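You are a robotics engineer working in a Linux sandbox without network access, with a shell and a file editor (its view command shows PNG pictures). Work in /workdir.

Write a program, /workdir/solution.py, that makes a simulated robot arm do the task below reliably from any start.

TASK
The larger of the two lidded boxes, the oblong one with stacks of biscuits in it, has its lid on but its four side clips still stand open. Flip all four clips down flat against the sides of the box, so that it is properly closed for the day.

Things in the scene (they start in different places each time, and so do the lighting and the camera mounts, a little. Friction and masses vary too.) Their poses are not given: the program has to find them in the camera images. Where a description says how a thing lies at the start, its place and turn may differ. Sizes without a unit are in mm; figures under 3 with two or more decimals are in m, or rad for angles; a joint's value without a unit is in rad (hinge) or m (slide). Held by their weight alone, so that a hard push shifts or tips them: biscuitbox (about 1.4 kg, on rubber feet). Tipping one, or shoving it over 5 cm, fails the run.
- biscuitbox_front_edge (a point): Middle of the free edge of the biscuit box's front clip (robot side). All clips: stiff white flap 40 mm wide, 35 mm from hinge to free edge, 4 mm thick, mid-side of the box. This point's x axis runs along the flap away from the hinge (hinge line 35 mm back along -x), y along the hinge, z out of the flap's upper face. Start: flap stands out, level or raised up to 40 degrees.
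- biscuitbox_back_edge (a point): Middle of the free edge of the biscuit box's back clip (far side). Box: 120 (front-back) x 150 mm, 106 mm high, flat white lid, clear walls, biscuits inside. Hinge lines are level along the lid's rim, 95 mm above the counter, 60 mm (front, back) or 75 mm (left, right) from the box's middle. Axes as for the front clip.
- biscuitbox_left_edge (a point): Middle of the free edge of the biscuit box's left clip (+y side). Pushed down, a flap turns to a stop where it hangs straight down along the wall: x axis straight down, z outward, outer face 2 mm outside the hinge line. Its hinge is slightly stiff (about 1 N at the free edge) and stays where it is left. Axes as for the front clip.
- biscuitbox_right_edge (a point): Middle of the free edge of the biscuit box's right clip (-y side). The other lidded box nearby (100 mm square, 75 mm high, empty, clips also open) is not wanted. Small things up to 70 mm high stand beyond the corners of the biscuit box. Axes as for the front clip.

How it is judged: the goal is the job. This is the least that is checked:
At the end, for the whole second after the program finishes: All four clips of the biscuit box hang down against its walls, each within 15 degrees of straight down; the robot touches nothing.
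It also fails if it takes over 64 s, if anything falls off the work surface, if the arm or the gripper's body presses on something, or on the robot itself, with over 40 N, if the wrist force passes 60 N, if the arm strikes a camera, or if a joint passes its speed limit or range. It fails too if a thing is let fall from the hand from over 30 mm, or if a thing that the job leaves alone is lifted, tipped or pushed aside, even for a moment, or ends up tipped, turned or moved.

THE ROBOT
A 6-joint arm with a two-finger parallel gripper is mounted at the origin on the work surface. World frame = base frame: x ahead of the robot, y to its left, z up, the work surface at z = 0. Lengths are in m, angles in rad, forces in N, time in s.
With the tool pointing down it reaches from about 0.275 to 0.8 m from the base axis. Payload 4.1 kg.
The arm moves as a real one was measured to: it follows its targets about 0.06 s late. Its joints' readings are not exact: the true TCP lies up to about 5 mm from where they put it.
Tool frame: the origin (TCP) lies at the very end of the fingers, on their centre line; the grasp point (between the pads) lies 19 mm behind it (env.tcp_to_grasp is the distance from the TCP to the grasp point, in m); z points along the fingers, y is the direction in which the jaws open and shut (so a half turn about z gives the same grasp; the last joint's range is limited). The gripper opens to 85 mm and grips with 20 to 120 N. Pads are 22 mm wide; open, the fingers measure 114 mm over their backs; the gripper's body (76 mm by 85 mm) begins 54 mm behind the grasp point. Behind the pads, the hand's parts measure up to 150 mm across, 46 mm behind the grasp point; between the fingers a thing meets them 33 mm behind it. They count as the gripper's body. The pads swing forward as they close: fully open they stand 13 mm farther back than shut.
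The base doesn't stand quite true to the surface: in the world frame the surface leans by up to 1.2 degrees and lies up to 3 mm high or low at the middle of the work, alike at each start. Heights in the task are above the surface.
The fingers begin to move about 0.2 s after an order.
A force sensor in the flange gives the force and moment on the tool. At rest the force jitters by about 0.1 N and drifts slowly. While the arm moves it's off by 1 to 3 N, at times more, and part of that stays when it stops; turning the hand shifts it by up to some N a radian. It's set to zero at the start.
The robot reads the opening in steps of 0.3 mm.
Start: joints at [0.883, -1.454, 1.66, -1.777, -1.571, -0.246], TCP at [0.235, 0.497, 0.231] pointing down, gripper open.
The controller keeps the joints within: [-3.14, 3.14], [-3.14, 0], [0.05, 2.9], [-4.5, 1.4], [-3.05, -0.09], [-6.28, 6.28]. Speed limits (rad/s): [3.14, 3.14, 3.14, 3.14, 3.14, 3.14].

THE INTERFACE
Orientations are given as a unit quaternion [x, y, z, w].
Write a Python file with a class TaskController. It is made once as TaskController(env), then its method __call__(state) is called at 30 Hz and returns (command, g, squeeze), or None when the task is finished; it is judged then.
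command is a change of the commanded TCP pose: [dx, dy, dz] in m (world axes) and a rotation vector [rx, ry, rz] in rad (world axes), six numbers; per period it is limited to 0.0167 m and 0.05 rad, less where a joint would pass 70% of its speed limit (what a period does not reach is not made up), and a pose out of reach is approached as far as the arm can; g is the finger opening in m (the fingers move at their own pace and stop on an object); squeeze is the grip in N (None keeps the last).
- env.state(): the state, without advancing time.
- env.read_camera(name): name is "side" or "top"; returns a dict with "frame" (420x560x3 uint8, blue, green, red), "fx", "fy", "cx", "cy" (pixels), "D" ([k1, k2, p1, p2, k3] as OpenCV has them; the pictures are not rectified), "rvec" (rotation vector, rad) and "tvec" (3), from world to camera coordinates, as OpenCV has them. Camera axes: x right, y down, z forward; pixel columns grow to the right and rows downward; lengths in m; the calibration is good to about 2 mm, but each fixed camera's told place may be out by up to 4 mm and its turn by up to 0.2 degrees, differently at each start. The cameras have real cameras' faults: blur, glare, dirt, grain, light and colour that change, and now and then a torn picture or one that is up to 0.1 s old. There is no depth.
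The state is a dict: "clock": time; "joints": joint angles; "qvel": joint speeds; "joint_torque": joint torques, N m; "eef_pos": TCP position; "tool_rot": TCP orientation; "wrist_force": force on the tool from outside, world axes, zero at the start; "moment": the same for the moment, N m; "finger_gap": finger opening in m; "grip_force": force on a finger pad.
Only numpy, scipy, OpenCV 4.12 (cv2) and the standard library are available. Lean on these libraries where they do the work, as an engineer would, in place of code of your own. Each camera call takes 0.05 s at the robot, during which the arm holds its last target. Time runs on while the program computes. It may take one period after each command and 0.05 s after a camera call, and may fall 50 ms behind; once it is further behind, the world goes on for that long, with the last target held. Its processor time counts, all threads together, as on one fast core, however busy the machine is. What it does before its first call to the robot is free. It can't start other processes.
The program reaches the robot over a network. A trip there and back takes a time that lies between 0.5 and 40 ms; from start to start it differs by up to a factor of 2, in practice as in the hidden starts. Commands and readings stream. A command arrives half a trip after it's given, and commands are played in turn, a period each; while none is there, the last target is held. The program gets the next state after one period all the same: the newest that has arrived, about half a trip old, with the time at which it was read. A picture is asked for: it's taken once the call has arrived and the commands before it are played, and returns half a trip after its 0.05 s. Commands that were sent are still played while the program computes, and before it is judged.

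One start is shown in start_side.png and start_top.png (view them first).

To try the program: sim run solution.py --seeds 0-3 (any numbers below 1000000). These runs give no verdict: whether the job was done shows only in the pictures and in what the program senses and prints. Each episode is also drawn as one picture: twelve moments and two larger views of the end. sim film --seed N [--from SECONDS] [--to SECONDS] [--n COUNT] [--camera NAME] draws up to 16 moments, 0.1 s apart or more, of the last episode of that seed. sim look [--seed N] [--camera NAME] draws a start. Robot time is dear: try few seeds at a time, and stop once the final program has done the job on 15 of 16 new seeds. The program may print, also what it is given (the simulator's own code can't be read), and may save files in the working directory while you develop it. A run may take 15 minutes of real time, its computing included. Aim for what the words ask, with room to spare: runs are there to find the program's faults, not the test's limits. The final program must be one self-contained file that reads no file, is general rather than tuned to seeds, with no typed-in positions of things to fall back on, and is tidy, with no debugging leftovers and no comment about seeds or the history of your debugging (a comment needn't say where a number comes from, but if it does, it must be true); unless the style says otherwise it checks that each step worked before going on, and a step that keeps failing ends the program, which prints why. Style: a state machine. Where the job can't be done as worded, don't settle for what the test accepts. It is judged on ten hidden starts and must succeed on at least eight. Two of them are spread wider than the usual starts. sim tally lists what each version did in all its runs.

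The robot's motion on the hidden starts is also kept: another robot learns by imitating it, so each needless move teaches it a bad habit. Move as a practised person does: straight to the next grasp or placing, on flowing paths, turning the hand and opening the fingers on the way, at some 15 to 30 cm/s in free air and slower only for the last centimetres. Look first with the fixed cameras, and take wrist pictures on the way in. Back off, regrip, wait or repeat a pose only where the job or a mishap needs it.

View /workdir/start_side.png

View /workdir/start_top.png

```bash
cd /workdir; ls -la; sim --help; sim run --help; sim look --help; sim film --help; nproc; python3 -c "import matplotlib; print(matplotlib.__version__)"
```

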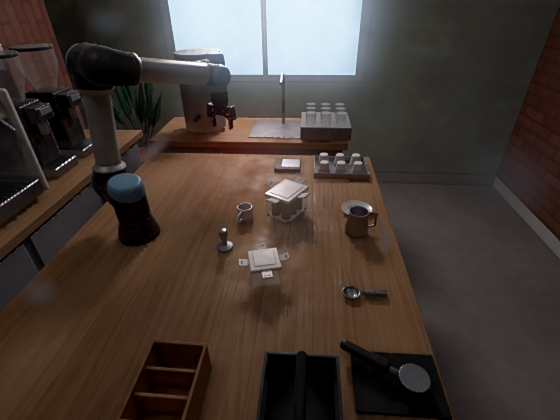

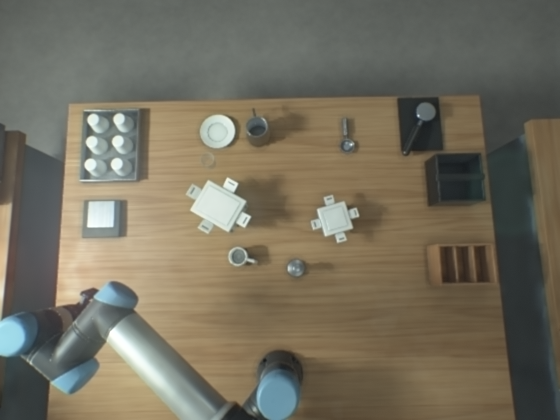

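```text
total 472
drwxr-xr-x  3 agent agent   4096 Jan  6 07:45 .
drwxr-xr-x 23 root  root    4096 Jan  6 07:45 ..
drwxr-xr-x  2 agent agent   4096 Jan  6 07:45 pics
-rw-r--r--  1 agent agent 240280 Jan  1  1970 start_side.png
-rw-r--r--  1 agent agent 225283 Jan  1  1970 start_top.png
usage: sim [-h] {run,look,film,tally} ...

positional arguments:
  {run,look,film,tally}

options:
  -h, --help            show this help message and exit
usage: sim run [-h] [--seeds SEEDS] [--film] program

positional arguments:
  program

options:
  -h, --help     show this help message and exit
  --seeds SEEDS
  --film
usage: sim look [-h] [--seed SEED] [--camera CAMERA]

options:
  -h, --help       show this help message and exit
  --seed SEED
  --camera CAMERA
usage: sim film [-h] [--seed SEED] [--from START] [--to STOP] [--n N]
                [--camera CAMERA]

options:
  -h, --help       show this help message and exit
  --seed SEED
  --from START
  --to STOP
  --n N
  --camera CAMERA
4
Traceback (most recent call last):
  File "<string>", line 1, in <module>
    import matplotlib; print(matplotlib.__version__)
    ^^^^^^^^^^^^^^^^^
ModuleNotFoundError: No module named 'matplotlib'
```

```bash
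cd /workdir; mkdir -p data; cat > grab.py <<'E'
import numpy as np, pickle, time, os
class TaskController:
    def __init__(s, env):
        s.env=env
    def __call__(s, st):
        d={'state':st,'top':[],'side':[]}
        for i in range(3):
            for c in('top','side'):
                d[c].append(s.env.read_camera(c))
        n=len(os.listdir('/workdir/data'))
        pickle.dump(d,open('/workdir/data/g%d_%d.pkl'%(n,time.time_ns()%100000),'wb'))
        print(st, s.env.tcp_to_grasp)
        for c in('top','side'): print({k:v for k,v in d[c][0].items() if k!='frame'})
        return None
E
time sim run grab.py --seeds 0-1; ls data pics
```

```text
seed 0: ran (1.65 s)
  peaks (forces smoothed over 0.04 s; joint_speed as a share of its limit): {'wrist_N': 0.03, 'joint_speed': 0.0}
  printed:
    {'clock': 0.0, 'joints': array([ 0.8829  , -1.4535  ,  1.660008, -1.777296, -1.5708  , -0.246108]), 'qvel': array([ 1.10127498e-03, -1.09095145e-03, -3.36542735e-03, -8.19476354e-04,
           -2.87412951e-03, -4.64362719e-05]), 'joint_torque': array([-3.32534604e-01, -2.79322768e+01, -2.26708589e+01, -2.52321727e+00,
           -1.80113719e-02,  3.11265002e-03]), 'eef_pos': array([0.2351409 , 0.49717802, 0.23130186]), 'tool_rot': array([ 8.44854063e-01,  5.34996834e-01, -3.37920329e-06,  3.04761749e-06]), 'wrist_force': array([0., 0., 0.]), 'moment': array([-3.17251912e-05, -4.46383576e-04,  2.70022067e-04]), 'grip_force': 0.0, 'finger_gap': 0.08533} 0.0187
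    {'fx': 372.64500000000004, 'fy': 372.64500000000004, 'cx': 279.5, 'cy': 209.5, 'D': array([-0.05,  0.06,  0.  ,  0.  ,  0.  ]), 'rvec': array([ 2.13549673, -2.14870927,  0.15740056]), 'tvec': array([-0.01433042,  0.54834259,  1.20268767])}
    {'fx': 342.6325, 'fy': 342.23875, 'cx': 279.8675, 'cy': 208.63375, 'D': array([-0.05389,  0.05909, -0.00084,  0.00067, -0.01916]), 'rvec': array([ 2.10025237,  0.08220715, -0.04625471]), 'tvec': array([-0.53355246,  0.09426683,  1.26076425])}
seed 1: ran (1.66 s)
  peaks (forces smoothed over 0.04 s; joint_speed as a share of its limit): {'wrist_N': 0.03, 'joint_speed': 0.0}
  printed:
    {'clock': 0.0, 'joints': array([ 0.8829  , -1.4535  ,  1.659996, -1.777296, -1.5708  , -0.246096]), 'qvel': array([-0.00099246,  0.00038499, -0.00291887,  0.00031462,  0.00295209,
            0.00259538]), 'joint_torque': array([-3.30867744e-01, -2.79423563e+01, -2.26670546e+01, -2.52207575e+00,
           -9.51742401e-03,  7.19600130e-03]), 'eef_pos': array([0.2351436 , 0.4971813 , 0.23130766]), 'tool_rot': array([8.44857273e-01, 5.34991765e-01, 2.31923629e-06, 1.16934207e-06]), 'wrist_force': array([0., 0., 0.]), 'moment': array([0.00517384, 0.00344903, 0.00194956]), 'grip_force': 0.0, 'finger_gap': 0.08533} 0.0187
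    {'fx': 372.64500000000004, 'fy': 372.64500000000004, 'cx': 279.5, 'cy': 209.5, 'D': array([-0.05,  0.06,  0.  ,  0.  ,  0.  ]), 'rvec': array([ 2.11374288, -2.15793572,  0.16231063]), 'tvec': array([0.00627358, 0.54742414, 1.22286185])}
    {'fx': 342.6325, 'fy': 342.23875, 'cx': 279.8675, 'cy': 208.63375, 'D': array([-0.05389,  0.05909, -0.00084,  0.00067, -0.01916]), 'rvec': array([ 2.11470964,  0.04465285, -0.07058306]), 'tvec': array([-0.52735769,  0.1174917 ,  1.25814377])}
2 run
data:
g0_78554.pkl
g1_85550.pkl

pics:

real	0m4.598s
user	0m0.026s
sys	0m0.000s
```

```bash
cd /workdir; sim look --seed 2; sim look --seed 3 --camera top; ls pics; sim tally
cat > v.py <<'E'
import pickle,glob,cv2,numpy as np
for i,f in enumerate(sorted(glob.glob('data/g*'))):
    d=pickle.load(open(f,'rb'))
    for c in('top','side'):
        k=d[c][0]; R=cv2.Rodrigues(k['rvec'])[0]; print(c,-R.T@k['tvec'],R[2])
d=pickle.load(open(sorted(glob.glob('data/g*'))[0],'rb'))
a=cv2.resize(d['top'][0]['frame'][130:300,160:390],None,fx=5,fy=5,interpolation=cv2.INTER_CUBIC)
b=cv2.resize(d['side'][0]['frame'][150:300,180:410],None,fx=5,fy=5,interpolation=cv2.INTER_CUBIC)
cv2.imwrite('z.png',np.vstack([a,b]))
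E
python3 v.py
```

View /workdir/z.png

```text
picture: /workdir/pics/look_1.png
picture: /workdir/pics/look_2.png
look_1.png
look_2.png
version 1, grab.py: 2 runs, on seeds 0-1; peak wrist force 0 N, highest fall 0 mm, largest shift of a thing to be left alone 0 mm
The program as it stands hasn't run.
top [ 0.34777546 -0.01133012  1.29384215] [ 0.1576755   0.00495686 -0.98747854]
side [ 0.61207372 -0.98051494  0.7340248 ] [-0.0686537   0.85310103 -0.51720914]
top [ 0.36258811 -0.02102027  1.27099591] [ 0.14926357  0.00265955 -0.98879387]
side [ 0.61242539 -0.99497208  0.71976152] [-0.06682651  0.85984628 -0.50616065]
```

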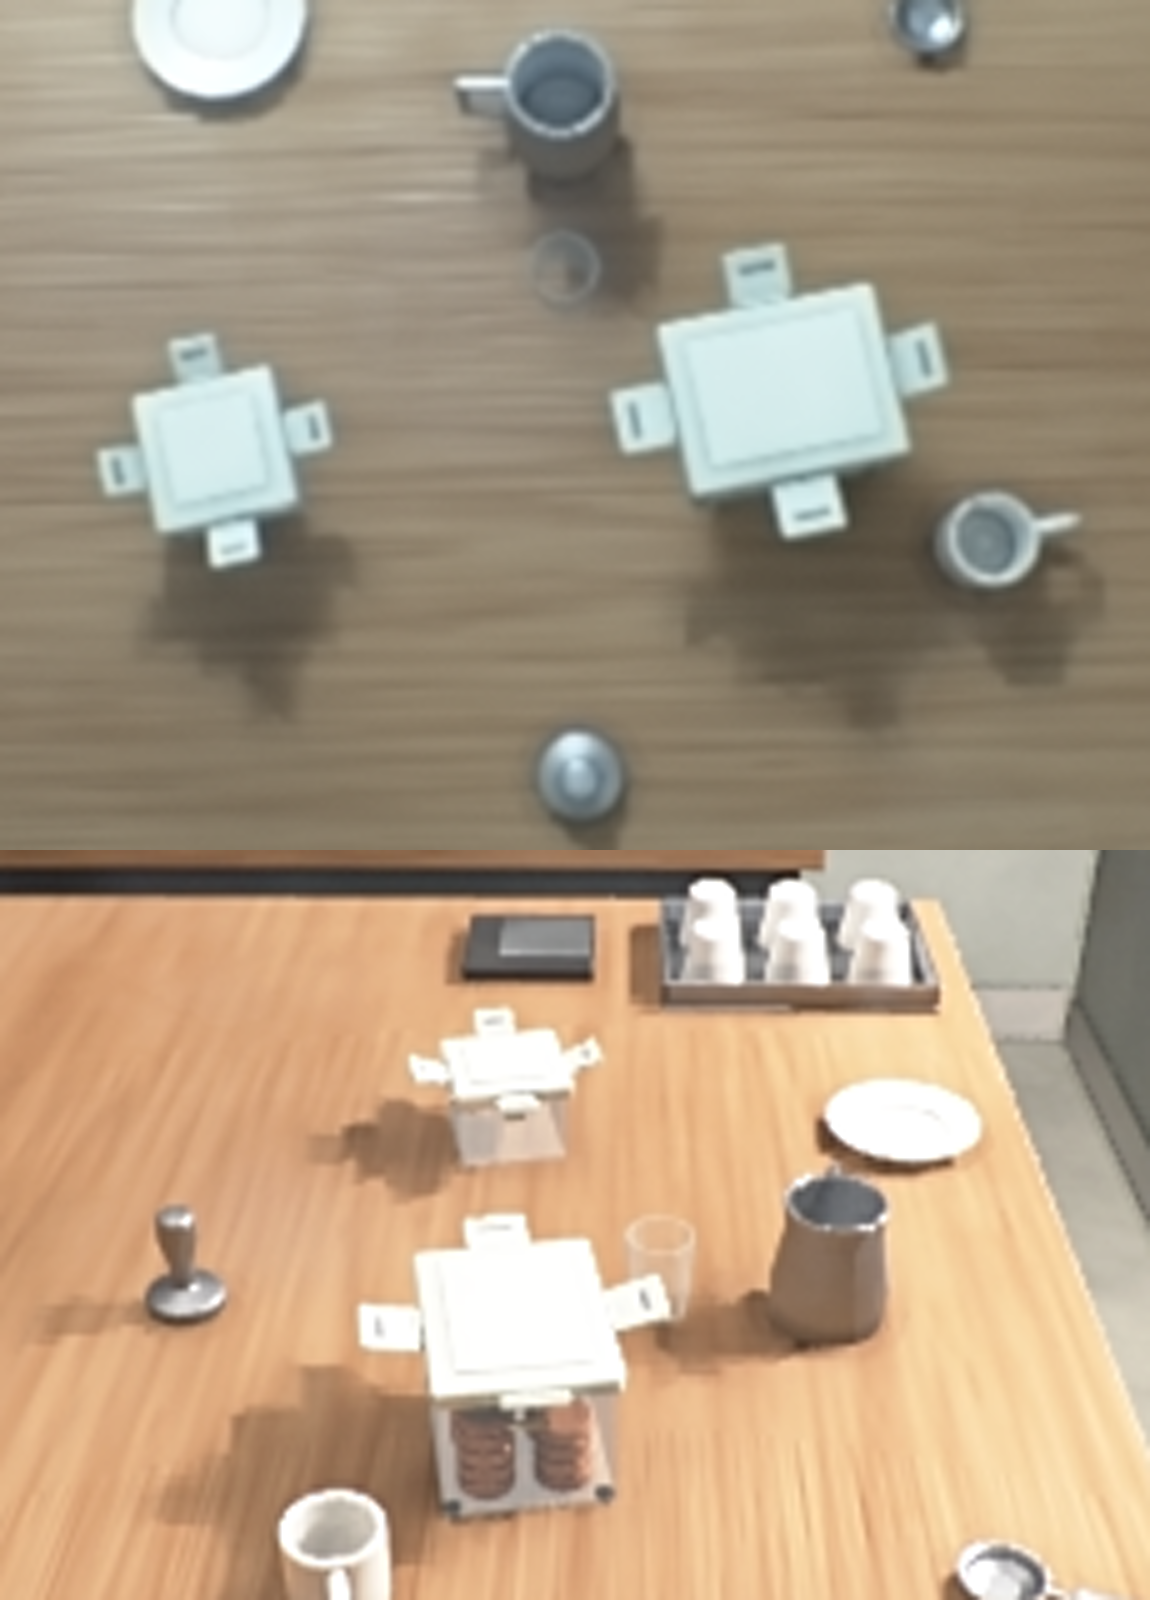

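```bash
cd /workdir; sed -i '/print/d' grab.py; sed -i "s#g%d_%d.pkl'%(n,time.time_ns()%100000)#g%02d.pkl'%n#" grab.py; mv data/g0_* data/g00.pkl; mv data/g1_* data/g01.pkl; for s in 2 3 4 5 6 7 8 9 10 11; do sim run grab.py --seeds $s | head -1; done; ls data
cat > v.py <<'E'
import pickle,glob,cv2,numpy as np
T=[];S=[]
for i,f in enumerate(sorted(glob.glob('data/g*'))):
    d=pickle.load(open(f,'rb'))
    T.append(cv2.resize(d['top'][0]['frame'][90:330,120:440],None,fx=1.5,fy=1.5,interpolation=cv2.INTER_CUBIC))
    S.append(cv2.resize(d['side'][0]['frame'][120:360,120:440],None,fx=1.5,fy=1.5,interpolation=cv2.INTER_CUBIC))
for n,L in(('zt',T),('zs',S)):
    cv2.imwrite(n+'.png',np.vstack([np.hstack(L[i:i+4]) for i in range(0,12,4)]))
E
python3 v.py
```

View /workdir/zt.png

View /workdir/zs.png

View /workdir/pics/look_1.png

```text
seed 2: ran (1.65 s)
seed 3: ran (1.67 s)
seed 4: ran (1.67 s)
seed 5: ran (1.67 s)
seed 6: ran (1.65 s)
seed 7: ran (1.67 s)
seed 8: ran (1.65 s)
seed 9: ran (1.65 s)
seed 10: ran (1.66 s)
seed 11: ran (1.66 s)
g00.pkl
g01.pkl
g02.pkl
g03.pkl
g04.pkl
g05.pkl
g06.pkl
g07.pkl
g08.pkl
g09.pkl
g10.pkl
g11.pkl
```

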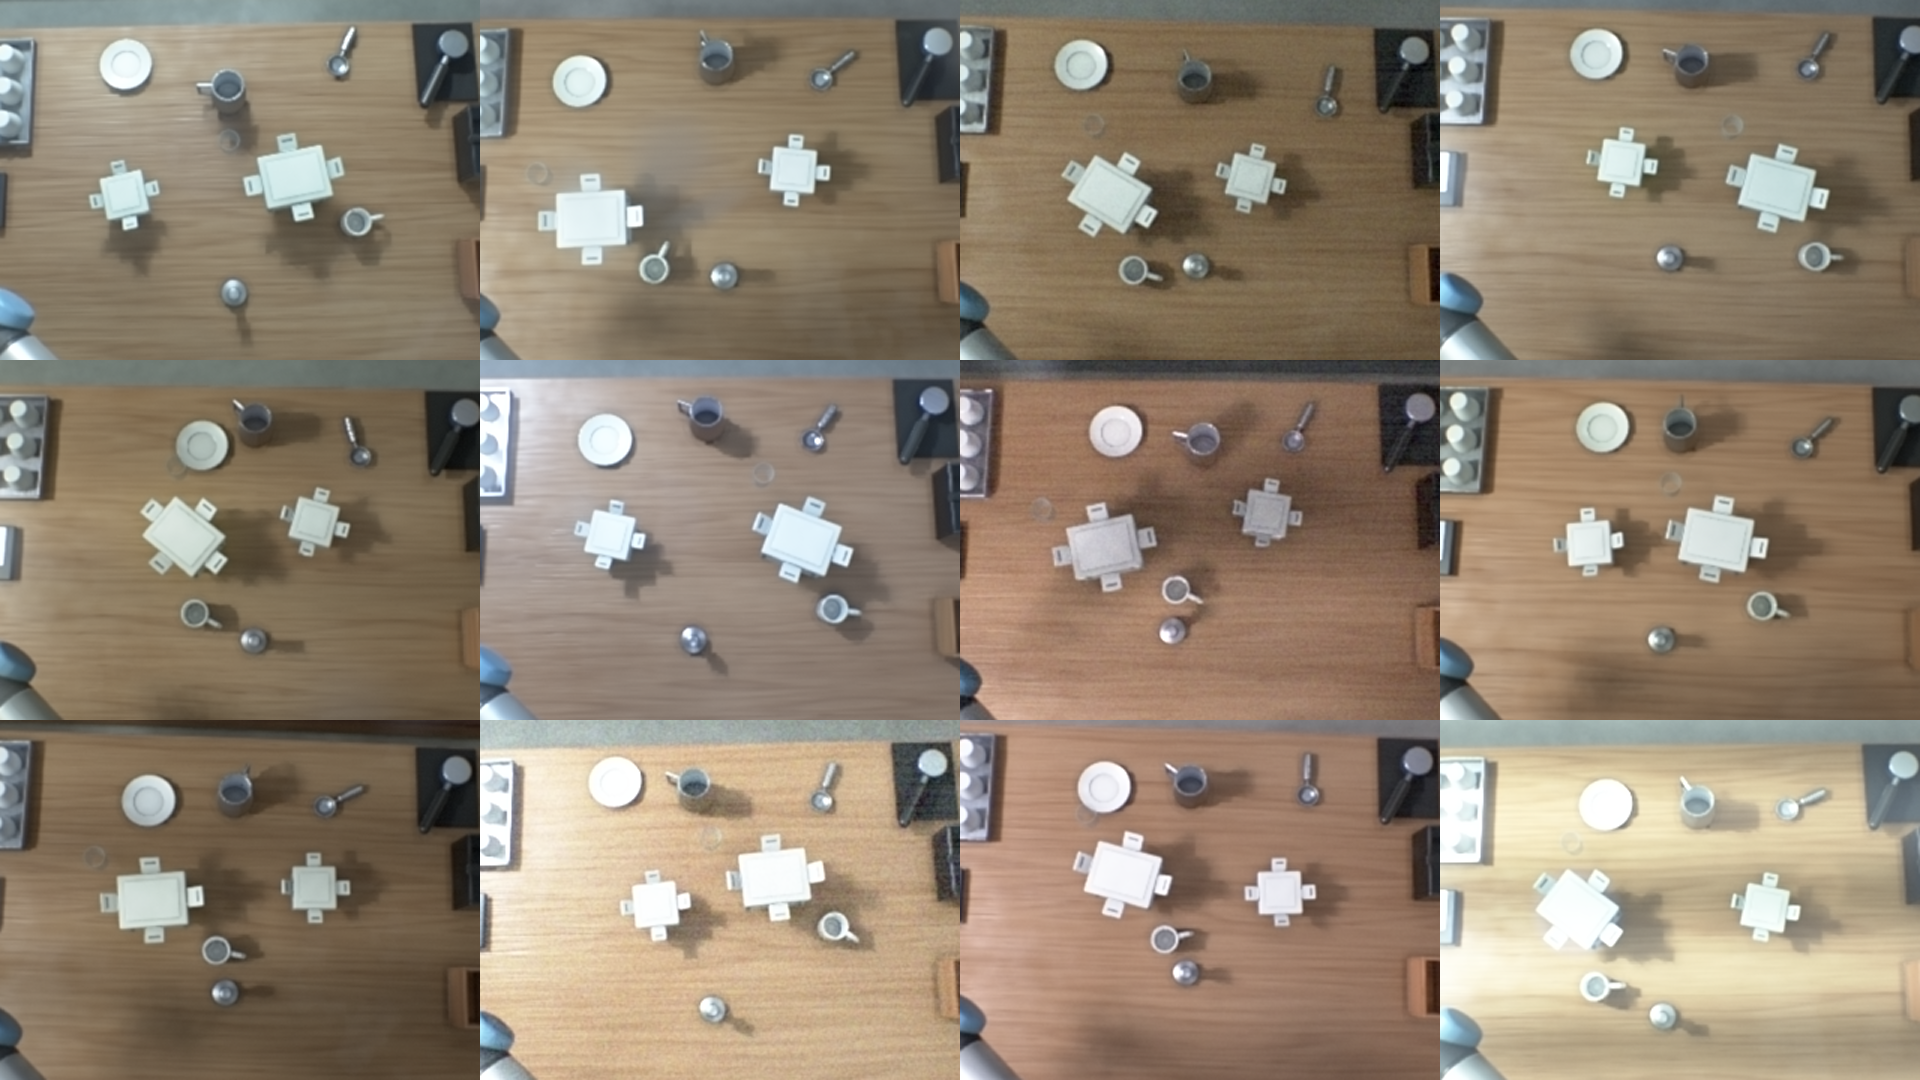

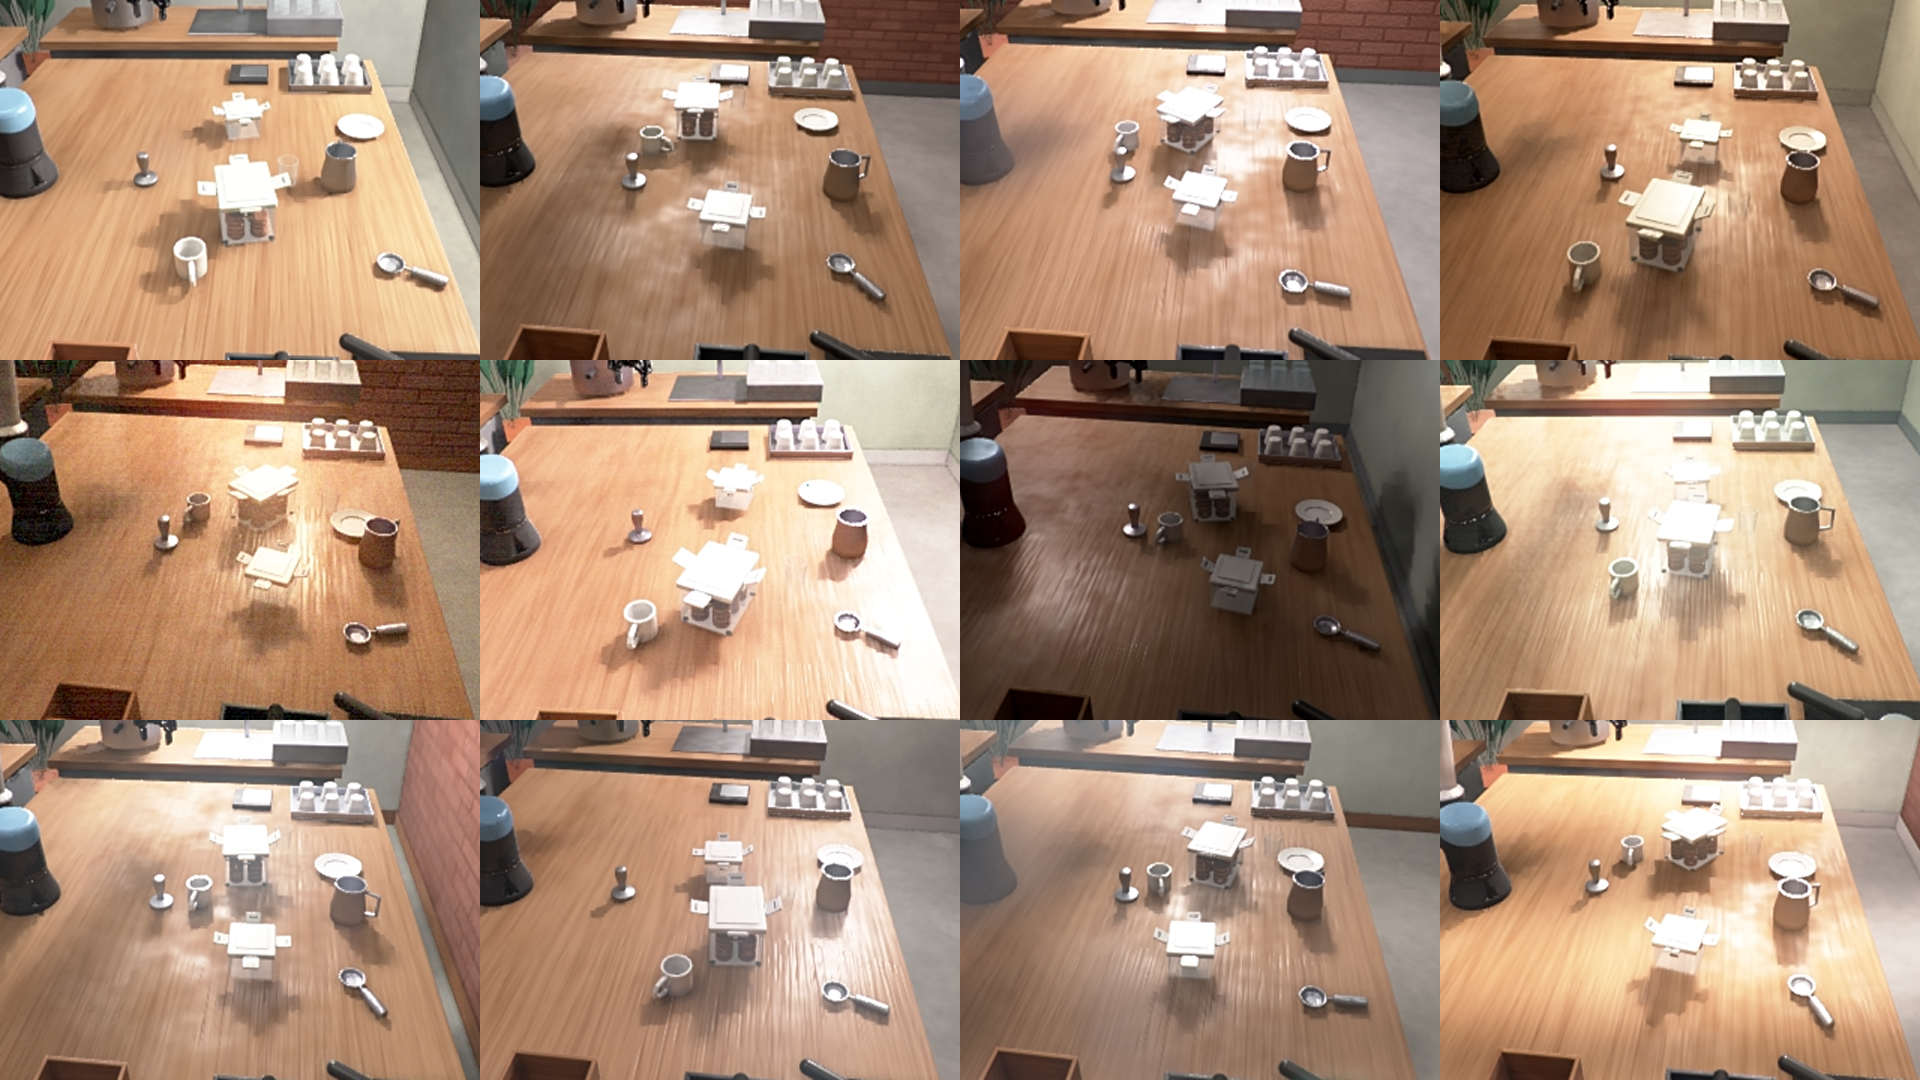

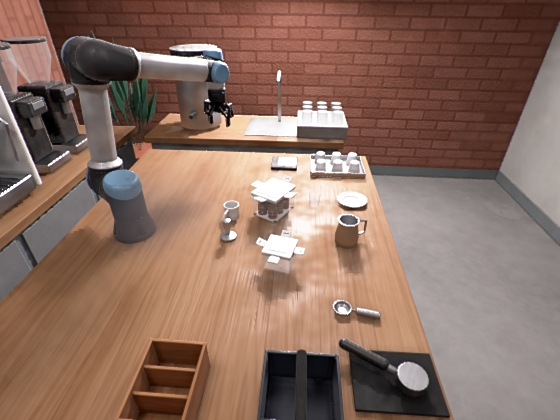

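```bash
cd /workdir; cat > per.py <<'E'
import cv2, numpy as np
from scipy.optimize import least_squares
from scipy.ndimage import map_coordinates, gaussian_filter
HALF=np.array([0.060,0.075]); RIM_Z=0.099
CELL=0.004
AREA=((0.2,0.9),(-0.55,0.55))
def rot2(a): return np.array([[np.cos(a),-np.sin(a)],[np.sin(a),np.cos(a)]])
def project(cam,P):
    K=np.array([[cam['fx'],0,cam['cx']],[0,cam['fy'],cam['cy']],[0,0,1]])
    return cv2.projectPoints(P.reshape(-1,3),cam['rvec'],cam['tvec'],K,cam['D'])[0].reshape(P.shape[:-1]+(2,))
def plan_view(cam,img,origin,yaw,cell,shape,z):
    K=np.array([[cam['fx'],0,cam['cx']],[0,cam['fy'],cam['cy']],[0,0,1]])
    R=cv2.Rodrigues(cam['rvec'])[0]
    A=np.zeros((3,3)); A[:2,:2]=rot2(yaw)*cell; A[:,2]=[*origin,z]
    H=R@A; H[:,2]+=cam['tvec']
    mx,my=cv2.initUndistortRectifyMap(K,cam['D'],np.linalg.inv(H),np.eye(3),shape,cv2.CV_32FC1)
    return cv2.remap(img,mx,my,cv2.INTER_CUBIC,borderMode=cv2.BORDER_REPLICATE)
def template(yaw):
    n=31;k=4
    g=(np.arange((2*n+1)*k)-((2*n+1)*k-1)/2)*CELL/k
    p=np.abs(np.stack(np.meshgrid(g,g),-1)@rot2(yaw))
    m=(p<HALF).all(-1)|(p<[HALF[0]+.032,.02]).all(-1)|(p<[.02,HALF[1]+.032]).all(-1)
    return cv2.resize(m.astype(np.float32),(2*n+1,)*2,interpolation=cv2.INTER_AREA)
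def grad(im):
    im=cv2.GaussianBlur(im,(0,0),0.8)
    return np.dstack([cv2.Sobel(im,cv2.CV_32F,1,0),cv2.Sobel(im,cv2.CV_32F,0,1)])/8
YAWS=np.radians(np.arange(-90,90,5))
T=[grad(template(a)) for a in YAWS]
def coarse(cam,img):
    o=np.array([AREA[0][0],AREA[1][0]])
    v=plan_view(cam,img,o,0,CELL,(175,275),RIM_Z)
    g=grad(v); m=np.linalg.norm(g,axis=2,keepdims=True); g=g/(m+3*np.median(m))
    S=np.array([cv2.matchTemplate(g,t,cv2.TM_CCORR)/np.linalg.norm(t,axis=2).sum() for t in T])
    k,r,c=np.unravel_index(S.argmax(),S.shape)
    M=S.max(0); best=M[r,c]; M[max(r-10,0):r+10,max(c-10,0):c+10]=0
    return np.array([*(o+(np.array([c,r])+31)*CELL),YAWS[k]]),best,M.max()
def refine(cam,img,pose):
    pts=[];nrm=[]
    for ax in(0,1):
        for s in(1,-1):
            u=np.arange(.026,HALF[1-ax]-.005,.003)
            for t in np.r_[u,-u]:
                p=np.zeros(2);p[ax]=s*HALF[ax];p[1-ax]=t;n=np.zeros(2);n[ax]=s
                pts.append(p);nrm.append(n)
    pts=np.array(pts);nrm=np.array(nrm)
    off=np.arange(-.010,.0101,.0005)
    grow=np.zeros(2)
    for it in range(2):
        R=rot2(pose[2]); P=(pts[:,None]+off[None,:,None]*nrm[:,None])@R.T+pose[:2]
        uv=project(cam,np.dstack([P,np.full(P.shape[:2],RIM_Z)]))
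        prof=map_coordinates(img,[uv[...,1],uv[...,0]],order=3)
        d=gaussian_filter(prof,(0,2),order=(0,1),mode='nearest')
        e=off[d.argmin(1)]
        A=np.c_[nrm,pts[:,0]*nrm[:,1]-pts[:,1]*nrm[:,0],np.abs(nrm)]
        x=least_squares(lambda x:A@x-e,np.zeros(5),jac=lambda x:A,loss='soft_l1',f_scale=.0007).x
        pose=pose+np.r_[R@x[:2],x[2]]
    return pose,x[3:],np.median(np.abs(A@x-e)),np.mean(np.abs(A@x-e)<.002)
if __name__=='__main__':
    import pickle,glob,time
    V=[]
    for f in sorted(glob.glob('data/g*')):
        d=pickle.load(open(f,'rb')); cam=d['top'][0]
        fr=np.median([c['frame'] for c in d['top']],0).astype(np.float32)
        img=np.ascontiguousarray(fr[...,0])
        t=time.time(); p,b,b2=coarse(cam,img); t1=time.time(); q,grow,res,inl=refine(cam,img,p)
        print(f,np.round(q[:2]*1e3,1),round(np.degrees(q[2]),1),'score %.2f %.2f'%(b,b2),np.round(grow*1e3,1),'%.2f %.2f'%(res*1e3,inl),'%.3f %.3f'%(t1-t,time.time()-t1))
        v=plan_view(cam,fr,q[:2]-rot2(q[2])@[.12,.12],q[2],.0005,(480,480),RIM_Z).clip(0,255).astype(np.uint8)
        cv2.rectangle(v,(120,90),(360,390),(0,0,255),1);cv2.rectangle(v,(50,200),(430,280),(0,160,0),1);cv2.rectangle(v,(200,20),(280,460),(0,160,0),1)
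        V.append(v)
    cv2.imwrite('z.png',np.vstack([np.hstack(V[i:i+4]) for i in range(0,12,4)]))
E
python3 per.py
```

View /workdir/z.png

```text
data/g00.pkl [ 544.  -124.3] 10.3 score 0.73 0.25 [-3.  -3.2] 0.18 1.00 0.094 0.011
data/g01.pkl [458.7 254.5] 2.7 score 0.69 0.27 [-2.6 -2. ] 0.14 1.00 0.090 0.010
data/g02.pkl [507.9 177.4] -29.8 score 0.76 0.28 [-2.5 -2.5] 0.04 1.00 0.092 0.010
data/g03.pkl [ 508.  -200.3] -13.9 score 0.76 0.24 [-2.6 -2. ] 0.15 1.00 0.091 0.010
data/g04.pkl [549.7 124.5] -38.4 score 0.75 0.30 [-2.9 -3.1] 0.37 1.00 0.091 0.010
data/g05.pkl [ 529.  -190.7] -21.8 score 0.74 0.26 [-2.6 -2.3] 0.26 1.00 0.092 0.010
data/g06.pkl [525.7 185.8] 13.3 score 0.69 0.27 [-2.5 -2.3] 0.39 0.85 0.094 0.010
data/g07.pkl [538.4 -70.8] -9.6 score 0.75 0.26 [-2.7 -2.6] 0.23 1.00 0.092 0.010
data/g08.pkl [532.5 163.6] 6.0 score 0.77 0.28 [-2.9 -2.4] 0.17 1.00 0.090 0.010
data/g09.pkl [ 594.5 -132. ] 4.7 score 0.71 0.26 [-1.8 -1.3] 0.26 1.00 0.092 0.010
data/g10.pkl [568.3 147. ] -13.9 score 0.76 0.26 [-2.1 -2.2] 0.24 1.00 0.091 0.010
data/g11.pkl [519.6 229.1] -37.1 score 0.61 0.25 [-1.5 -1.4] 0.11 1.00 0.091 0.010
```

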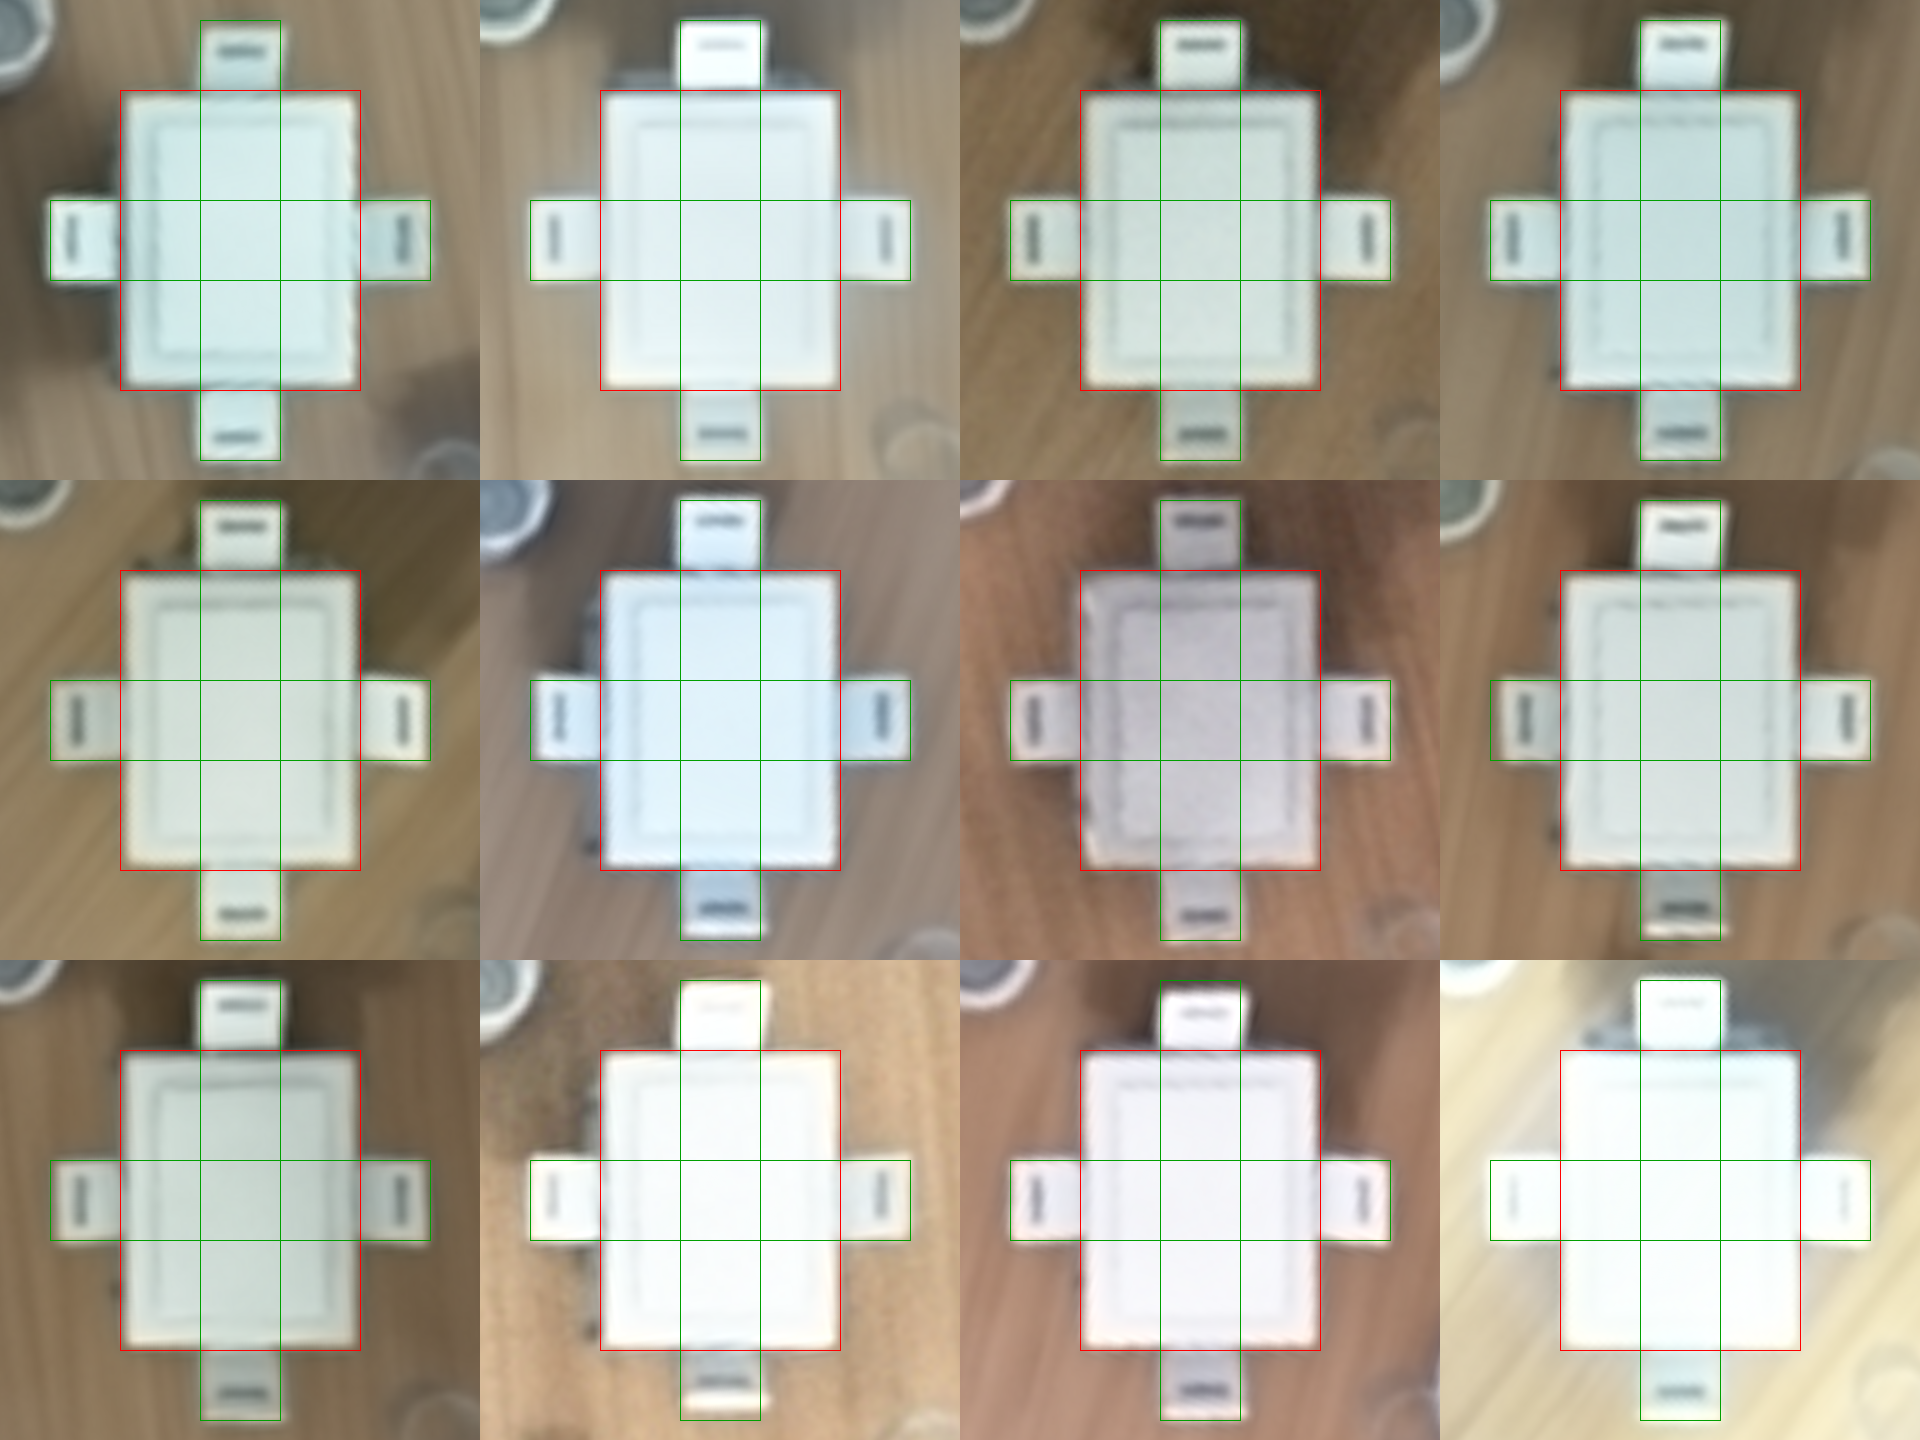

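```bash
cd /workdir; cat > solution.py <<'E'
"""Close the four side clips of the biscuit box.

The top camera finds the lid. The shut fingers then go round the box: at each
clip they sweep the flap down about its hinge and press it in until the wrist
feels the stop. A last picture checks that no flap stands out.

States: look -> fold -> press -> (fold -> press ...) -> withdraw -> inspect.
"""
from collections import deque

import cv2
import numpy as np
from scipy.interpolate import BSpline
from scipy.ndimage import gaussian_filter1d, map_coordinates
from scipy.optimize import least_squares
from scipy.spatial.transform import Rotation

DT = 1 / 30

# The box, in its own frame (m).
HINGE_HALF = np.array([0.060, 0.075])
LID_HALF = HINGE_HALF - 0.0025
HINGE_Z = 0.095
RIM_Z = 0.099
FLAP_LENGTH = 0.035
FLAP_WIDTH = 0.040
FLAP_FACE = 0.002               # a closed flap's outer face, outside the hinge line
SIDES = np.array([[1, 0], [0, 1], [-1, 0], [0, -1]])

# The search for the lid.
AREA_ORIGIN = np.array([0.15, -0.60])
AREA_CELLS = (200, 300)
CELL = 0.004
TEMPLATE_RADIUS = 31            # cells
TEMPLATE_YAWS = np.radians(np.arange(-90, 90, 5))
MIN_SCORE = 0.40

# The motion.
PAD_HALF_WIDTH = 0.011
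FREE_SPEED = 0.28
FOLD_SPEED = 0.09
PRESS_SPEED = 0.015
ACCELERATION = 0.9
TURN_RATE = 1.4
PRESS_DEPTH = 0.025             # fingertips below the hinge
STOP_FORCE = 3.5


def rot2(angle):
    c, s = np.cos(angle), np.sin(angle)
    return np.array([[c, -s], [s, c]])


def intrinsics(cam):
    return np.array([[cam["fx"], 0, cam["cx"]], [0, cam["fy"], cam["cy"]], [0, 0, 1]])


def sample(cam, image, xy, z):
    points = np.concatenate([xy, np.broadcast_to(z, xy.shape[:-1])[..., None]], axis=-1)
    uv = cv2.projectPoints(points.reshape(-1, 3), cam["rvec"], cam["tvec"],
                           intrinsics(cam), cam["D"])[0][:, 0]
    return map_coordinates(image, uv.T[::-1], order=3, mode="nearest").reshape(xy.shape[:-1])


def plan_view(cam, image):
    plane = np.array([[CELL, 0, AREA_ORIGIN[0]], [0, CELL, AREA_ORIGIN[1]], [0, 0, RIM_Z]])
    homography = cv2.Rodrigues(cam["rvec"])[0] @ plane
    homography[:, 2] += cam["tvec"]
    maps = cv2.initUndistortRectifyMap(intrinsics(cam), cam["D"], np.linalg.inv(homography),
                                       np.eye(3), AREA_CELLS, cv2.CV_32FC1)
    return cv2.remap(image, *maps, cv2.INTER_CUBIC, borderMode=cv2.BORDER_REPLICATE)


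def gradient(image):
    smooth = cv2.GaussianBlur(image, (0, 0), 0.8)
    return np.dstack([cv2.Sobel(smooth, cv2.CV_32F, 1, 0), cv2.Sobel(smooth, cv2.CV_32F, 0, 1)])


def outline_template(yaw):
    size, fine = 2 * TEMPLATE_RADIUS + 1, 4
    axis = (np.arange(size * fine) - (size * fine - 1) / 2) * CELL / fine
    p = np.abs(np.dstack(np.meshgrid(axis, axis)) @ rot2(yaw))
    reach = HINGE_HALF + 0.9 * FLAP_LENGTH
    shape = ((p < LID_HALF).all(-1) | (p < [reach[0], FLAP_WIDTH / 2]).all(-1)
             | (p < [FLAP_WIDTH / 2, reach[1]]).all(-1))
    edges = gradient(cv2.resize(shape.astype(np.float32), (size, size), interpolation=cv2.INTER_AREA))
    return edges / np.linalg.norm(edges, axis=2).sum()


TEMPLATES = [outline_template(yaw) for yaw in TEMPLATE_YAWS]


def search_lid(cam, image):
    edges = gradient(plan_view(cam, image))
    strength = np.linalg.norm(edges, axis=2, keepdims=True)
    edges /= strength + 3 * np.median(strength) + 1e-3
    scores = np.array([cv2.matchTemplate(edges, t, cv2.TM_CCORR) for t in TEMPLATES])
    k, row, col = np.unravel_index(scores.argmax(), scores.shape)
    centre = AREA_ORIGIN + (np.array([col, row]) + TEMPLATE_RADIUS) * CELL
    return np.r_[centre, TEMPLATE_YAWS[k]], scores.max()


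def fit_lid(cam, image, pose):
    points, normals = [], []
    for n in SIDES:
        along = np.abs(n[::-1])
        spots = np.arange(FLAP_WIDTH / 2 + 0.006, LID_HALF @ along - 0.003, 0.003)
        points += [n * LID_HALF + s * along for s in np.r_[spots, -spots]]
        normals += [n] * (2 * len(spots))
    points, normals = np.array(points), np.array(normals)
    lever = points[:, 0] * normals[:, 1] - points[:, 1] * normals[:, 0]
    model = np.c_[normals, lever, np.abs(normals)]
    offsets = np.linspace(-0.010, 0.010, 41)
    scan = points[:, None] + offsets[:, None] * normals[:, None]
    for _ in range(2):
        turn = rot2(pose[2])
        profiles = sample(cam, image, scan @ turn.T + pose[:2], RIM_Z)
        found = offsets[gaussian_filter1d(profiles, 2, order=1, mode="nearest").argmin(axis=1)]
        fit = least_squares(lambda x: model @ x - found, np.zeros(5), jac=lambda x: model.copy(),
                            loss="soft_l1", f_scale=0.0007)
        pose = pose + np.r_[turn @ fit.x[:2], fit.x[2]]
    good = np.mean(np.abs(fit.fun) < 0.002) > 0.65 and np.abs(fit.x[3:]).max() < 0.004
    return pose if good else None


def timed_path(nodes, end_speed=0.0):
    """nodes: rows of x, y, z, yaw, speed limit."""
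    nodes = np.array(nodes, float)
    degree = min(3, len(nodes) - 1)
    knots = np.r_[[0] * degree, np.linspace(0, 1, len(nodes) - degree + 1), [1] * degree]
    curve = BSpline(knots, nodes, degree)(np.linspace(0, 1, 400))
    step = np.diff(curve[:, :4], axis=0)
    length = np.maximum(np.linalg.norm(step[:, :3], axis=1), 1e-7)
    s = np.r_[0, np.cumsum(length)]
    slope = np.gradient(curve[:, :4], s, axis=0)
    bend = np.linalg.norm(np.gradient(slope[:, :3], s, axis=0), axis=1)
    limit = np.minimum.reduce([curve[:, 4], TURN_RATE / (np.abs(slope[:, 3]) + 1e-6),
                               np.sqrt(ACCELERATION / (bend + 1e-6))]) ** 2
    limit[0], limit[-1] = 0, end_speed ** 2
    ramp = 2 * ACCELERATION * s
    limit = np.minimum.accumulate(limit - ramp) + ramp
    limit = np.minimum.accumulate((limit + ramp)[::-1])[::-1] - ramp
    speed = np.sqrt(np.maximum(limit, 1e-10))
    t = np.r_[0, np.cumsum(2 * length / (speed[1:] + speed[:-1]))]
    ticks = np.linspace(0, t[-1], int(np.ceil(t[-1] / DT)) + 1)[1:]
    return deque(np.column_stack([np.interp(ticks, t, c) for c in curve[:, :4].T]))


class TaskController:
    def __init__(self, env):
        self.env = env
        self.step = self.look
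        self.target = None
        self.path = deque()
        self.forces = deque(maxlen=60)
        self.clip = None

    def __call__(self, state):
        if self.target is None:
            x_axis = Rotation.from_quat(state["tool_rot"]).as_matrix()[:, 0]
            self.target = np.r_[state["eef_pos"], np.arctan2(x_axis[1], x_axis[0])]
        self.forces.append(state["wrist_force"])
        goal = None
        while goal is None:
            if self.step is None:
                return None
            goal = self.step(state)
        move, self.target = goal - self.target, goal
        return np.r_[move[:3], 0, 0, move[3]], 0.0, 40.0

    def picture(self):
        shots = [self.env.read_camera("top") for _ in range(3)]
        return shots[0], np.median([s["frame"][..., 0] for s in shots], axis=0).astype(np.float32)

    def normal(self, clip):
        return rot2(self.box[2]) @ SIDES[clip]

    def beside(self, clip, out, up):
        reach = np.abs(SIDES[clip]) @ HINGE_HALF + out + PAD_HALF_WIDTH
        return np.r_[self.box[:2] + reach * self.normal(clip), HINGE_Z + up]

    def look(self, state):
        cam, image = self.picture()
        pose, score = search_lid(cam, image)
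        self.box = fit_lid(cam, image, pose)
        print("box", self.box, score)
        last = min(range(4), key=lambda c: self.normal(c) @ self.box[:2])
        orders = [[(last + way * k) % 4 for k in (1, 2, 3, 4)] for way in (1, -1)]
        self.todo = min(orders, key=lambda o: np.linalg.norm(self.beside(o[0], 0, 0) - self.target[:3]))
        self.home_yaw = self.target[3]
        self.start_fold()

    def leave(self):
        yaw = self.target[3]
        nodes = [[*self.target, FREE_SPEED]]
        if self.clip is not None:
            out = np.r_[self.normal(self.clip), 0]
            for back, up in ((0.008, 0.002), (0.012, 0.030)):
                nodes.append([*(self.target[:3] + back * out + [0, 0, up]), yaw, FREE_SPEED])
        return nodes

    def start_fold(self):
        nodes = self.leave()
        clip = self.todo[0]
        n = self.normal(clip)
        yaw0 = self.target[3]
        yaw = self.home_yaw + (np.arctan2(n[1], n[0]) - self.home_yaw + np.pi / 2) % np.pi - np.pi / 2
        above = self.beside(clip, 0.004, 0.062)
        if self.clip is None:
            nodes.append([*(0.6 * self.target[:3] + 0.4 * above)[:2], self.target[2] - 0.02, 0.6 * yaw0 + 0.4 * yaw, FREE_SPEED])
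            nodes.append([*self.beside(clip, 0.004, 0.085), yaw, FREE_SPEED])
        else:
            start = self.beside(self.clip, 0.008, 0.062)
            nodes.append([*(0.9 * start + 0.1 * above), 0.75 * yaw0 + 0.25 * yaw, FREE_SPEED])
            nodes.append([*(0.1 * start + 0.9 * above), 0.1 * yaw0 + 0.9 * yaw, FREE_SPEED])
        for out, up, speed in ((0.010, 0.034, 0.14), (0.019, 0.008, FOLD_SPEED), (0.020, -0.012, FOLD_SPEED),
                               (0.018, -PRESS_DEPTH, 0.05), (0.012, -PRESS_DEPTH, 0.03)):
            nodes.append([*self.beside(clip, out, up), yaw, speed])
        self.clip = clip
        self.path = timed_path(nodes, PRESS_SPEED)
        self.step = self.fold

    def fold(self, state):
        if self.path:
            return self.path.popleft()
        self.pressed = []
        self.step = self.press

    def press(self, state):
        n = self.normal(self.clip)
        self.pressed.append(state["wrist_force"][:2] @ n)
        out = (state["eef_pos"] - self.beside(self.clip, 0, 0))[:2] @ n
        rise = self.pressed[-1] - np.median(self.pressed)
        if rise < STOP_FORCE and out > -0.010:
            return self.target - np.r_[n * PRESS_SPEED * DT, 0, 0]
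        print("clip", self.clip, "stop at %.1f" % (out * 1e3), "rise %.1f" % rise)
        self.todo.pop(0)
        if self.todo:
            self.start_fold()
        else:
            nodes = self.leave()
            away = self.box[:2] * (1 - 0.22 / np.linalg.norm(self.box[:2]))
            nodes.append([*self.beside(self.clip, 0.03, 0.07), self.target[3], FREE_SPEED])
            nodes.append([*away, 0.20, self.target[3], FREE_SPEED])
            self.path = timed_path(nodes)
            self.step = self.withdraw

    def withdraw(self, state):
        if self.path:
            return self.path.popleft()
        self.step = self.inspect

    def inspect(self, state):
        cam, image = self.picture()
        print("box after", fit_lid(cam, image, self.box))
        self.step = None
E
cat > tail.txt <<'E'


import pickle as _pk, os as _os
_Base = TaskController
class _Env:
    def __init__(s, env, log): s._e = env; s._l = log
    def read_camera(s, n):
        c = s._e.read_camera(n); s._l.append((n, c)); return c
    def __getattr__(s, k): return getattr(s._e, k)
class TaskController(_Base):
    def __init__(s, env):
        s._cams = []; s._log = []; s._env = env
        super().__init__(_Env(env, s._cams))
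    def __call__(s, st):
        r = super().__call__(st)
        s._log.append(dict(st, step=getattr(s.step, '__name__', None), clip=s.clip, target=s.target.copy(), box=None if getattr(s,'box',None) is None else s.box.copy()))
        if r is None:
            side = s._env.read_camera('side')
            _os.makedirs('/workdir/logs', exist_ok=True)
            import time
            _pk.dump(dict(log=s._log, cams=s._cams, side=side), open('/workdir/logs/%d.pkl' % time.time_ns(), 'wb'))
        return r
E
cat > dev.sh <<'E'
#!/bin/bash
# usage: dev.sh seed... ; runs solution.py with logging, one seed at a time
cd /workdir; cat ${SRC:-solution.py} tail.txt > dev.py; mkdir -p logs runs
for s in "$@"; do sim run dev.py --seeds $s; f=$(ls logs/*.pkl 2>/dev/null | tail -1); [ -n "$f" ] && mv $f runs/${TAG:-s}$s.pkl; done
E
chmod +x dev.sh; time ./dev.sh 0
```

```text
seed 0: ran (14.57 s, 0.1 s of it while the program computed)
  peaks (forces smoothed over 0.04 s; joint_speed as a share of its limit): {'wrist_N': 7.05, 'joint_speed': 0.53}
  printed:
    box [0.45869645 0.25454701 0.04697124] 0.6955386
    clip 1 stop at -4.4 rise 4.8
    clip 0 stop at -1.3 rise 3.5
    clip 3 stop at 8.7 rise 4.9
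    clip 2 stop at 5.4 rise 6.8
    box after [0.45852688 0.25451971 0.04920234]
seed 0 drawn, picture: /workdir/pics/film_13_0.png
1 run

real	0m14.786s
user	0m0.035s
sys	0m0.004s
```

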